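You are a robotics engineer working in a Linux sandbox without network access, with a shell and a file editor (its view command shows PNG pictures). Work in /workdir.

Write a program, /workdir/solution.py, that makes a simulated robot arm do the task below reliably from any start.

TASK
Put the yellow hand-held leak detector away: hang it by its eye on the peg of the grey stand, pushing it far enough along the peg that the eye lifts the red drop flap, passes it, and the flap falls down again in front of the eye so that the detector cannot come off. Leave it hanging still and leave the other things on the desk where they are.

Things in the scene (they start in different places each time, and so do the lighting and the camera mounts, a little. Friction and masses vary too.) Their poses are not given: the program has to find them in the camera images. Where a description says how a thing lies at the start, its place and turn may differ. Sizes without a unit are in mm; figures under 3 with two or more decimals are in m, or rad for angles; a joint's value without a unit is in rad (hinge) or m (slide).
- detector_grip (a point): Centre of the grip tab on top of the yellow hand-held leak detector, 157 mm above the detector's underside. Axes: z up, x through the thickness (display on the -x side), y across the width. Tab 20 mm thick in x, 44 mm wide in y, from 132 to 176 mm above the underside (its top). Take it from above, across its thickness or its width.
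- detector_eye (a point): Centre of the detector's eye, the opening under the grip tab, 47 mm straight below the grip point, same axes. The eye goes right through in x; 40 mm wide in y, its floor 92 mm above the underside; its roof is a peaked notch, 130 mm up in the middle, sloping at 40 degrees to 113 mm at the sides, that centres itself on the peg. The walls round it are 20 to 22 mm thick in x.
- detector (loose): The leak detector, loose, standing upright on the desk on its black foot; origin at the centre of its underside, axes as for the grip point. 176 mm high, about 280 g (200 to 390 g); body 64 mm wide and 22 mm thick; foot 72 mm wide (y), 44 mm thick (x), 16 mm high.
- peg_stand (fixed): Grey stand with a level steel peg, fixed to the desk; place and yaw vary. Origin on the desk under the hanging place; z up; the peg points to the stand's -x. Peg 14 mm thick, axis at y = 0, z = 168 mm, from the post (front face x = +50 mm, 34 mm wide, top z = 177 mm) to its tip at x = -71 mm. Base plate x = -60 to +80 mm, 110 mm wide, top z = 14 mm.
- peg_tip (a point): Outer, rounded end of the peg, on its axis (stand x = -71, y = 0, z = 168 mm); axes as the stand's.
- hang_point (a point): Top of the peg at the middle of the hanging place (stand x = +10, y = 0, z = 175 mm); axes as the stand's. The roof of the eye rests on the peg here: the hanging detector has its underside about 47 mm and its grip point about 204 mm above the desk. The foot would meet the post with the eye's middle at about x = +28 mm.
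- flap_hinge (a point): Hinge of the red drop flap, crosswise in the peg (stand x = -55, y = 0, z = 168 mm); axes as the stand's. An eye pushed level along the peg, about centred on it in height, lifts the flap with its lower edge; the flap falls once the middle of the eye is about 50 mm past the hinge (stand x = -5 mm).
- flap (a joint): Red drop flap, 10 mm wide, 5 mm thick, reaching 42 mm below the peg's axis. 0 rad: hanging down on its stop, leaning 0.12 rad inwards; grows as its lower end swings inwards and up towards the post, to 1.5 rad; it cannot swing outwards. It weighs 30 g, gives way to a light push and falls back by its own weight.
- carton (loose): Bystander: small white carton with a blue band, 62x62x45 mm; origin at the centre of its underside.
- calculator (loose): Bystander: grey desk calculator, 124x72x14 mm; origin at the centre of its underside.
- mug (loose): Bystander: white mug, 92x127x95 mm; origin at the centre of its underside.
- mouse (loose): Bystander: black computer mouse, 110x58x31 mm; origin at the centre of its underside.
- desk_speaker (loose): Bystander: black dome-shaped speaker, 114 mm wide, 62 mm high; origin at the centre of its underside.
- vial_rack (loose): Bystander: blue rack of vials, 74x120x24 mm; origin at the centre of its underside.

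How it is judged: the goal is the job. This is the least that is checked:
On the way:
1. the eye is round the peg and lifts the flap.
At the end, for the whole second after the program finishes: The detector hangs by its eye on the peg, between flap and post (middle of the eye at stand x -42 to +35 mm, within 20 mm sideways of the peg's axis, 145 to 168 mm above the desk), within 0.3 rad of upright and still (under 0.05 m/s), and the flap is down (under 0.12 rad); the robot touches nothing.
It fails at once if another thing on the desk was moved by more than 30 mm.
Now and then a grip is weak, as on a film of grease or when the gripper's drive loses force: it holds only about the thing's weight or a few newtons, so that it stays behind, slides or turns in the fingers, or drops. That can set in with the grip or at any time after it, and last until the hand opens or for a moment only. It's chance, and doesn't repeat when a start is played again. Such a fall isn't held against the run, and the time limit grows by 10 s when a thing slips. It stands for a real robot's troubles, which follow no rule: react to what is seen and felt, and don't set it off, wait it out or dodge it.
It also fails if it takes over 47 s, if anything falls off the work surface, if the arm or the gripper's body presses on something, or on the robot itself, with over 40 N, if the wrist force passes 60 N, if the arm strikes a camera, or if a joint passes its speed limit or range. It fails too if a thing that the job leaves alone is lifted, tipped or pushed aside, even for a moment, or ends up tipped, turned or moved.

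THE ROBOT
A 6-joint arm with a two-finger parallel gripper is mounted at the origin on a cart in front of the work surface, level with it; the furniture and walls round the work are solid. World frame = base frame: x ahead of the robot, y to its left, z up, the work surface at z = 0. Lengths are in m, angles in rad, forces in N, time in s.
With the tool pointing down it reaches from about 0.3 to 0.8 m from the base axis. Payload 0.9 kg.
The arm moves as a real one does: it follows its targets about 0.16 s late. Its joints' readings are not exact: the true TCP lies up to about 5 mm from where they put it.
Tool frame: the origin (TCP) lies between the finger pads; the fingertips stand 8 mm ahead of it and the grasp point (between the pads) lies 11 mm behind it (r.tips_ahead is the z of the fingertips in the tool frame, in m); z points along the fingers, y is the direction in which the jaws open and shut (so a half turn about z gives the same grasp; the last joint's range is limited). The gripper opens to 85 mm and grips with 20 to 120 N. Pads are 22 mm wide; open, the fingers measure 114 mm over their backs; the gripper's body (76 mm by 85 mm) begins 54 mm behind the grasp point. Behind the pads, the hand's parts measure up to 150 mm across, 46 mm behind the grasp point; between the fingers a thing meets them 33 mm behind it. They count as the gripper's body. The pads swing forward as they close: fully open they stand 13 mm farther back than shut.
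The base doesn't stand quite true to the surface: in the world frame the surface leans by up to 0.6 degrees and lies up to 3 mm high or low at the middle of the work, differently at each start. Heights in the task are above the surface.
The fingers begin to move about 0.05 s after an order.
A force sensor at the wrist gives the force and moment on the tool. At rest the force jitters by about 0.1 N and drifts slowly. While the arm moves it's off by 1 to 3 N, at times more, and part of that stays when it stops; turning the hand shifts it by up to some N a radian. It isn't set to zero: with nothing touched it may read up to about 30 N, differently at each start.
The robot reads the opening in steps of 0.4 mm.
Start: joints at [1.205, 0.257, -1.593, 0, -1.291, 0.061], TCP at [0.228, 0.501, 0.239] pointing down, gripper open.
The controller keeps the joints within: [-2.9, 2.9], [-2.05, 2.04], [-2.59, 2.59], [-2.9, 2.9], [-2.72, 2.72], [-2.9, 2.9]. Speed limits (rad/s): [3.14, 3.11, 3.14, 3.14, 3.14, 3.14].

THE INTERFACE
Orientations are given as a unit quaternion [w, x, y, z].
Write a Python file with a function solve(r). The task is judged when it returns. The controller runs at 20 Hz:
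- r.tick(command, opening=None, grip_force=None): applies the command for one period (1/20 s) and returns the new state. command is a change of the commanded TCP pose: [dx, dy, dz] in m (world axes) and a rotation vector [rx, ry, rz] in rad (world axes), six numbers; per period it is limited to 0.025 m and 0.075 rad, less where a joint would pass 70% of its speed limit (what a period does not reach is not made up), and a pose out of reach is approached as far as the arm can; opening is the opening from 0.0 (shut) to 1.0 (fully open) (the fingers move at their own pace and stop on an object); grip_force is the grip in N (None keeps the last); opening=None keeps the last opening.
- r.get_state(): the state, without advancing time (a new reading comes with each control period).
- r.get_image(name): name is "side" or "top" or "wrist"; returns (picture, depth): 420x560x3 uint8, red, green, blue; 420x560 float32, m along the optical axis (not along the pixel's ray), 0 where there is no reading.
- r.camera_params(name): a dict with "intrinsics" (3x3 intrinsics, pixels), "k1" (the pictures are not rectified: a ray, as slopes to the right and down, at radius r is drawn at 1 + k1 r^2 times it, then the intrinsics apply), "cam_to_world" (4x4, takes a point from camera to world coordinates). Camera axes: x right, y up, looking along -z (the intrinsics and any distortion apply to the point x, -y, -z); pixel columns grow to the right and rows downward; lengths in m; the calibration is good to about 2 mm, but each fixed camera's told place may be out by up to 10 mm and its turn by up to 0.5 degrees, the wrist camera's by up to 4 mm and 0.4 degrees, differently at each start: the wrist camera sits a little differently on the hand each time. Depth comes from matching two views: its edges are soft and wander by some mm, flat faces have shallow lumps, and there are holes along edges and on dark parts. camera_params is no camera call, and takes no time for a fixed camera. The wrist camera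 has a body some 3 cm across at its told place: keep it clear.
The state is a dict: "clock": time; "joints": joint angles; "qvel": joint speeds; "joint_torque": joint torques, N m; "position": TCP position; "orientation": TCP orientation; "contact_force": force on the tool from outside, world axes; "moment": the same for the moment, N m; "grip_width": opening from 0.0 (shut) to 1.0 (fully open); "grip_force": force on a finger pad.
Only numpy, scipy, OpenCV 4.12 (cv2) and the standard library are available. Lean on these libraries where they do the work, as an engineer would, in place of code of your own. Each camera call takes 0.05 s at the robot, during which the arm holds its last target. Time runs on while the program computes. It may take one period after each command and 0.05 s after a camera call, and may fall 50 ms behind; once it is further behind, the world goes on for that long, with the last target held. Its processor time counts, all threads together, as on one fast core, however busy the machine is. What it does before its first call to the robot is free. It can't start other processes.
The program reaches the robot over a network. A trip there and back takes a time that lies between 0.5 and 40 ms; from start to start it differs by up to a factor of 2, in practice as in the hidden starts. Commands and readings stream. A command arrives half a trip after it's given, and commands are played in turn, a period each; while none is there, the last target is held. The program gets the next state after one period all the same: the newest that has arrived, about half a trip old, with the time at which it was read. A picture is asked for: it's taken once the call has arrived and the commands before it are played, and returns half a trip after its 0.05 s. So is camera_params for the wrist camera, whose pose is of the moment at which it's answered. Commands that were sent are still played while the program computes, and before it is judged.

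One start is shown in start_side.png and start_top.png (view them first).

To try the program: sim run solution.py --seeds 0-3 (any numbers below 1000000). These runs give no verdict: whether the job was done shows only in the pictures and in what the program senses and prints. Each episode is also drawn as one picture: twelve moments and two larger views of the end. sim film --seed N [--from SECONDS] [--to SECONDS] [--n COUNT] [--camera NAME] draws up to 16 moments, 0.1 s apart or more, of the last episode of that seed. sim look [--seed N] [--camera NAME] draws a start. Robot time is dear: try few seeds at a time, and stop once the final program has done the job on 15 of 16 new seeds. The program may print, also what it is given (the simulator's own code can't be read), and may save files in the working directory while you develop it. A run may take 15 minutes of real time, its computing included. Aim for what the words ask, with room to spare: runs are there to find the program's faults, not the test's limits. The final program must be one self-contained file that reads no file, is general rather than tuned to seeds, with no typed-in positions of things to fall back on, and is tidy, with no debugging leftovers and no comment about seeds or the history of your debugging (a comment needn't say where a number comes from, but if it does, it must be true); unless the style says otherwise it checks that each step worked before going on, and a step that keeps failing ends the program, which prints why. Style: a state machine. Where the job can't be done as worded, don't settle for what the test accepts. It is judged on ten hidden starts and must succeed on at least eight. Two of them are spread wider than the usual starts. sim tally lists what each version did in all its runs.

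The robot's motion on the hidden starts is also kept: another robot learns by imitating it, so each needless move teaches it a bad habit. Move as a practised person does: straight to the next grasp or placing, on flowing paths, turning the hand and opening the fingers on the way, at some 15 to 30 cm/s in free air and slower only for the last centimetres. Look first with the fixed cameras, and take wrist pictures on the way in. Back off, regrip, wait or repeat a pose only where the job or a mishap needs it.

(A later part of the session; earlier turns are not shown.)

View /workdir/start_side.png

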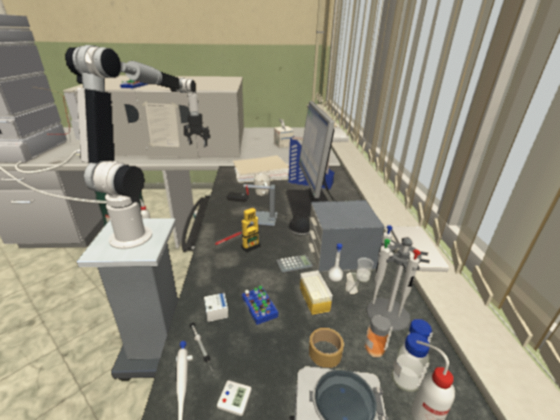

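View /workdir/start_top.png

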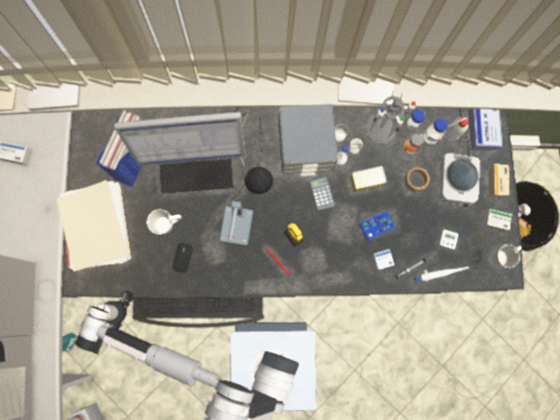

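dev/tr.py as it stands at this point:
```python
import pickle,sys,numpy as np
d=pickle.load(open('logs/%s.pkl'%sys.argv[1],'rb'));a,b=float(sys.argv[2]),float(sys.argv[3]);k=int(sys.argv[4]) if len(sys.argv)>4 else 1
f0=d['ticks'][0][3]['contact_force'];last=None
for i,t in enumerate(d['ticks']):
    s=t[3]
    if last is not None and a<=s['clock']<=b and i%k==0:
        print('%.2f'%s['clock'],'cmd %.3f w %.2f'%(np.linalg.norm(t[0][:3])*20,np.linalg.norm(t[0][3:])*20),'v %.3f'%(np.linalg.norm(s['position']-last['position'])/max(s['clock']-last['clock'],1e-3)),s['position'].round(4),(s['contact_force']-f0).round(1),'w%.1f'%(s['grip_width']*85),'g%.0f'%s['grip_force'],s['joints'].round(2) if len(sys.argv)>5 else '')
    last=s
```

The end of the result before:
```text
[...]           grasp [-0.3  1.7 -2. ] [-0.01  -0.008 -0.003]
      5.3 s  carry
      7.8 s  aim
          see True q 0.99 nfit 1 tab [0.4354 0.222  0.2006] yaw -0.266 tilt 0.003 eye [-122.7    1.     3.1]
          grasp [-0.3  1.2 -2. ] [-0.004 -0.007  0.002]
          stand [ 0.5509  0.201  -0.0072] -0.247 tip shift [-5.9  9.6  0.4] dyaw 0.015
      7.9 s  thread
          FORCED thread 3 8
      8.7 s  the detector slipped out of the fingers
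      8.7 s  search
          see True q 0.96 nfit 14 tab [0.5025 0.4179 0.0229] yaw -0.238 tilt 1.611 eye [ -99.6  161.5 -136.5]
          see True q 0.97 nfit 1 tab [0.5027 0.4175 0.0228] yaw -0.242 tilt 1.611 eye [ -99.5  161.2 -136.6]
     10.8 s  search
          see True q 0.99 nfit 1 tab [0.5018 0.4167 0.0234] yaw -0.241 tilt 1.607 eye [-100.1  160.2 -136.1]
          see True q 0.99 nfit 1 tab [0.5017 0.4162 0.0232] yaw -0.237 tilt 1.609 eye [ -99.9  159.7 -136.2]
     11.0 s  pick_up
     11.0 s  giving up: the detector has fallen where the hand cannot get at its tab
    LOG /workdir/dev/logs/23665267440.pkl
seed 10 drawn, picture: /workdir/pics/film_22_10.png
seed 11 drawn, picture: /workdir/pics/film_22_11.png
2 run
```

```bash
cd /workdir/dev; python tr.py 23648200144 21.5 27.5 2 j; cd ..; sim film --seed 10 --from 8.7 --to 9.8 --n 12 --camera wrist
```

View /workdir/pics/film_22_11.png

```text
21.59 cmd 0.000 w 0.00 v 0.021 [0.3319 0.2701 0.1606] [ 0.7  0.5 -3.5] w41.3 g81 [ 0.32  0.46 -1.71  0.62 -1.61 -2.47]
21.69 cmd 0.000 w 0.00 v 0.014 [0.3318 0.2701 0.1589] [ 1.1  0.8 -3.3] w41.3 g81 [ 0.32  0.46 -1.71  0.62 -1.61 -2.47]
21.79 cmd 0.000 w 0.00 v 0.004 [0.3318 0.2701 0.1583] [ 1.2  0.3 -2.9] w42.8 g36 [ 0.32  0.46 -1.71  0.62 -1.61 -2.47]
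21.89 cmd 0.000 w 0.00 v 0.000 [0.3318 0.2701 0.1584] [ 1.1  0.3 -0.8] w56.7 g0 [ 0.32  0.46 -1.71  0.62 -1.61 -2.47]
21.99 cmd 0.016 w 0.00 v 0.000 [0.3318 0.2701 0.1584] [ 1.2  0.3 -0.7] w70.9 g0 [ 0.32  0.46 -1.71  0.62 -1.61 -2.47]
22.09 cmd 0.076 w 0.00 v 0.000 [0.3318 0.2701 0.1584] [ 1.3  0.3 -0.8] w83.7 g0 [ 0.32  0.46 -1.71  0.62 -1.61 -2.47]
22.19 cmd 0.137 w 0.00 v 0.018 [0.3324 0.2693 0.1589] [ 0.3 -0.3 -1.3] w85.2 g0 [ 0.32  0.46 -1.71  0.62 -1.61 -2.47]
22.29 cmd 0.168 w 0.00 v 0.096 [0.337  0.2666 0.1643] [ 0.7 -0.4 -1.1] w85.2 g0 [ 0.31  0.46 -1.7   0.62 -1.63 -2.47]
22.39 cmd 0.107 w 0.00 v 0.151 [0.3464 0.2613 0.1732] [ 1.7  0.4 -0.9] w85.2 g0 [ 0.3   0.46 -1.67  0.61 -1.65 -2.47]
22.49 cmd 0.046 w 0.00 v 0.145 [0.3566 0.2554 0.1826] [ 2.3  1.  -1.6] w85.2 g0 [ 0.29  0.47 -1.64  0.6  -1.68 -2.46]
22.59 cmd 0.018 w 0.00 v 0.093 [0.3637 0.251  0.1893] [ 2.1  1.  -1.1] w85.2 g0 [ 0.28  0.47 -1.62  0.6  -1.7  -2.46]
22.69 cmd 0.086 w 0.00 v 0.037 [0.3668 0.2489 0.1926] [ 1.6  0.4 -1.5] w85.2 g0 [ 0.27  0.47 -1.61  0.6  -1.71 -2.46]
22.79 cmd 0.137 w 0.00 v 0.028 [0.367  0.2483 0.1951] [ 1.8 -0.3 -1.8] w85.2 g0 [ 0.27  0.47 -1.61  0.6  -1.72 -2.45]
22.89 cmd 0.071 w 0.05 v 0.092 [0.3668 0.2479 0.2024] [ 1.1  0.5 -2.8] w85.2 g0 [ 0.27  0.46 -1.6   0.6  -1.73 -2.44]
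22.99 cmd 0.033 w 1.09 v 0.118 [0.3674 0.2475 0.2141] [ 1.5  1.  -2.4] w85.2 g0 [ 0.27  0.45 -1.59  0.6  -1.75 -2.44]
23.09 cmd 0.027 w 1.09 v 0.081 [0.3679 0.2474 0.2235] [ 0.4 -0.2 -1.4] w85.2 g0 [ 0.27  0.44 -1.58  0.59 -1.77 -2.47]
23.19 cmd 0.024 w 1.09 v 0.053 [0.3676 0.2476 0.2297] [ 0.6  0.7 -0.5] w85.2 g0 [ 0.29  0.44 -1.56  0.57 -1.8  -2.53]
23.29 cmd 0.022 w 1.09 v 0.027 [0.3667 0.2483 0.2325] [ 1.4  0.9 -0.8] w85.2 g0 [ 0.31  0.45 -1.53  0.55 -1.82 -2.61]
23.39 cmd 0.020 w 1.09 v 0.023 [0.3654 0.249  0.2344] [ 1.9  0.3 -0.7] w85.2 g0 [ 0.33  0.46 -1.51  0.52 -1.84 -2.7 ]
23.49 cmd 0.019 w 1.09 v 0.022 [0.3642 0.2498 0.236 ] [ 2.1  0.4 -1. ] w85.2 g0 [ 0.35  0.47 -1.5   0.49 -1.86 -2.78]
23.59 cmd 0.019 w 1.09 v 0.071 [0.3627 0.253  0.2391] [ 0.6 -0.1  0.1] w85.2 g0 [ 0.38  0.48 -1.48  0.47 -1.88 -2.86]
23.69 cmd 0.018 w 1.09 v 0.218 [0.36   0.2684 0.2492] [ 1.8  1.1 -0.3] w85.2 g0 [ 0.43  0.48 -1.44  0.45 -1.9  -2.88]
23.79 cmd 0.000 w 0.00 v 0.272 [0.3551 0.2904 0.2626] [ 5.8  1.1 -0.5] w85.2 g0 [ 0.49  0.48 -1.4   0.44 -1.92 -2.89]
23.89 cmd 0.000 w 0.00 v 0.236 [0.3488 0.312  0.275 ] [ 1.5  0.8 -0.5] w85.2 g0 [ 0.54  0.48 -1.36  0.43 -1.94 -2.9 ]
23.99 cmd 0.000 w 0.00 v 0.064 [0.3453 0.3207 0.2795] [ 0.9  1.2 -0.1] w85.2 g0 [ 0.56  0.49 -1.34  0.43 -1.95 -2.9 ]
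24.09 cmd 0.000 w 0.00 v 0.006 [0.3447 0.3217 0.2793] [ 1.4  0.9 -0.7] w85.2 g0 [ 0.57  0.49 -1.34  0.43 -1.95 -2.9 ]
24.19 cmd 0.000 w 0.00 v 0.005 [0.3449 0.3217 0.2787] [ 1.5  0.9 -0.9] w85.2 g0 [ 0.57  0.49 -1.34  0.43 -1.95 -2.9 ]
24.29 cmd 0.000 w 0.00 v 0.004 [0.3448 0.322  0.2785] [ 1.8  1.  -0.9] w85.2 g0 [ 0.57  0.49 -1.34  0.43 -1.95 -2.9 ]
24.39 cmd 0.000 w 0.00 v 0.005 [0.3446 0.3223 0.2784] [ 1.2  1.1 -0.8] w85.2 g0 [ 0.57  0.49 -1.34  0.43 -1.95 -2.9 ]
24.66 cmd 0.020 w 0.26 v 0.002 [0.3442 0.323  0.2783] [ 1.7  1.  -0.9] w85.2 g0 [ 0.57  0.49 -1.34  0.43 -1.95 -2.9 ]
24.76 cmd 0.067 w 1.07 v 0.011 [0.344  0.3235 0.2785] [ 1.  -0.1 -1.5] w85.2 g0 [ 0.57  0.49 -1.34  0.43 -1.95 -2.9 ]
24.86 cmd 0.054 w 1.09 v 0.114 [0.3414 0.3306 0.2815] [ 1.4 -0.8  0.4] w85.2 g0 [ 0.59  0.49 -1.32  0.42 -1.95 -2.9 ]
24.96 cmd 0.048 w 1.09 v 0.230 [0.3339 0.3484 0.2885] [ 2.8  1.1 -0.7] w85.2 g0 [ 0.64  0.5  -1.29  0.41 -1.96 -2.9 ]
25.06 cmd 0.000 w 0.00 v 0.265 [0.3229 0.3702 0.2975] [4.9 3.4 0.3] w85.2 g0 [ 0.69  0.5  -1.26  0.4  -1.98 -2.9 ]
25.16 cmd 0.000 w 0.00 v 0.141 [0.314  0.3853 0.3034] [ 1.4  2.6 -1.2] w85.2 g0 [ 0.73  0.51 -1.23  0.4  -1.98 -2.9 ]
25.26 cmd 0.000 w 0.00 v 0.017 [0.3119 0.3883 0.3048] [ 1.7  2.  -0.5] w85.2 g0 [ 0.74  0.51 -1.23  0.39 -1.98 -2.9 ]
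25.36 cmd 0.000 w 0.00 v 0.003 [0.3122 0.3883 0.305 ] [ 1.9  1.3 -0.7] w85.2 g0 [ 0.74  0.51 -1.23  0.39 -1.99 -2.9 ]
25.46 cmd 0.000 w 0.00 v 0.002 [0.3123 0.3884 0.3052] [ 1.7  1.4 -0.9] w85.2 g0 [ 0.74  0.51 -1.23  0.39 -1.99 -2.9 ]
25.56 cmd 0.000 w 0.00 v 0.001 [0.3123 0.3884 0.3053] [ 1.6  1.3 -0.8] w85.2 g0 [ 0.74  0.51 -1.23  0.39 -1.99 -2.9 ]
25.66 cmd 0.000 w 0.00 v 0.000 [0.3124 0.3885 0.3053] [ 1.7  1.2 -0.9] w85.2 g0 [ 0.74  0.51 -1.23  0.39 -1.99 -2.9 ]
25.93 cmd 0.044 w 0.39 v 0.001 [0.3124 0.3885 0.3054] [ 1.4  1.3 -0.9] w85.2 g0 [ 0.74  0.51 -1.23  0.39 -1.99 -2.9 ]
26.02 cmd 0.095 w 1.08 v 0.024 [0.312  0.3896 0.3061] [ 3.4  0.5 -1.1] w85.2 g0 [ 0.75  0.51 -1.22  0.39 -1.99 -2.9 ]
26.12 cmd 0.079 w 1.09 v 0.137 [0.3067 0.3979 0.3096] [ 1.6  1.9 -1.7] w85.2 g0 [ 0.77  0.51 -1.21  0.38 -1.99 -2.9 ]
26.23 cmd 0.070 w 1.09 v 0.233 [0.2949 0.4145 0.3165] [ 1.7  2.3 -1.1] w85.2 g0 [ 0.82  0.52 -1.18  0.37 -2.   -2.9 ]
26.32 cmd 0.000 w 0.00 v 0.261 [0.2797 0.4335 0.325 ] [ 0.2  3.2 -0.8] w85.2 g0 [ 0.87  0.52 -1.15  0.36 -2.01 -2.9 ]
26.43 cmd 0.000 w 0.00 v 0.140 [0.2679 0.4462 0.3306] [ 1.3  3.  -0.5] w85.2 g0 [ 0.91  0.52 -1.13  0.35 -2.01 -2.9 ]
26.52 cmd 0.000 w 0.00 v 0.017 [0.2652 0.4488 0.3319] [ 1.3  2.2 -0.5] w85.2 g0 [ 0.92  0.52 -1.12  0.35 -2.02 -2.9 ]
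26.62 cmd 0.000 w 0.00 v 0.003 [0.2654 0.4488 0.3321] [ 1.6  1.6 -0.8] w85.2 g0 [ 0.92  0.52 -1.12  0.35 -2.02 -2.9 ]
26.73 cmd 0.000 w 0.00 v 0.002 [0.2655 0.4489 0.3322] [ 1.6  1.6 -0.6] w85.2 g0 [ 0.92  0.52 -1.12  0.35 -2.02 -2.9 ]
26.82 cmd 0.000 w 0.00 v 0.001 [0.2656 0.4489 0.3323] [ 1.6  1.6 -0.8] w85.2 g0 [ 0.92  0.52 -1.12  0.35 -2.02 -2.9 ]
26.93 cmd 0.000 w 0.00 v 0.001 [0.2656 0.4489 0.3323] [ 1.4  1.5 -0.7] w85.2 g0 [ 0.92  0.52 -1.12  0.35 -2.02 -2.9 ]
27.18 cmd 0.043 w 0.18 v 0.001 [0.2656 0.449  0.3324] [ 1.6  1.4 -0.6] w85.2 g0 [ 0.92  0.52 -1.12  0.35 -2.02 -2.9 ]
27.28 cmd 0.116 w 0.60 v 0.010 [0.265  0.4493 0.3323] [ 1.9  1.4 -0.9] w85.2 g0 [ 0.92  0.52 -1.12  0.35 -2.02 -2.9 ]
27.38 cmd 0.162 w 1.07 v 0.051 [0.2617 0.4512 0.3323] [ 3.1  1.  -1.4] w85.2 g0 [ 0.93  0.52 -1.12  0.34 -2.02 -2.9 ]
27.48 cmd 0.138 w 1.07 v 0.142 [0.2519 0.4566 0.3355] [ 2.8  2.3 -0.1] w85.2 g0 [ 0.96  0.52 -1.12  0.33 -2.02 -2.9 ]
picture: /workdir/pics/part_2_10.png
```

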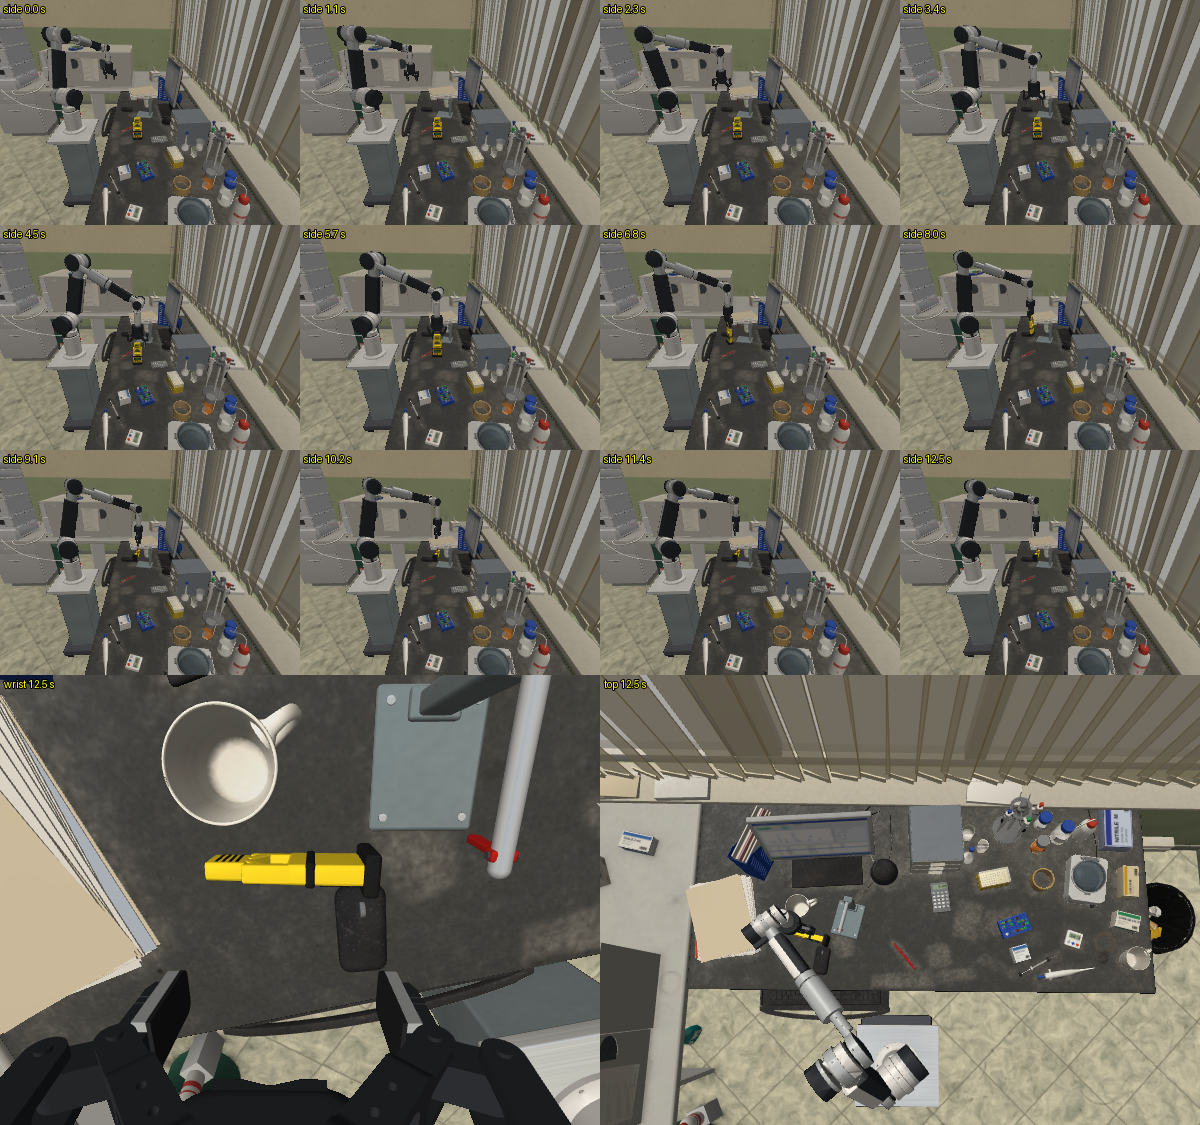

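View /workdir/pics/part_2_10.png

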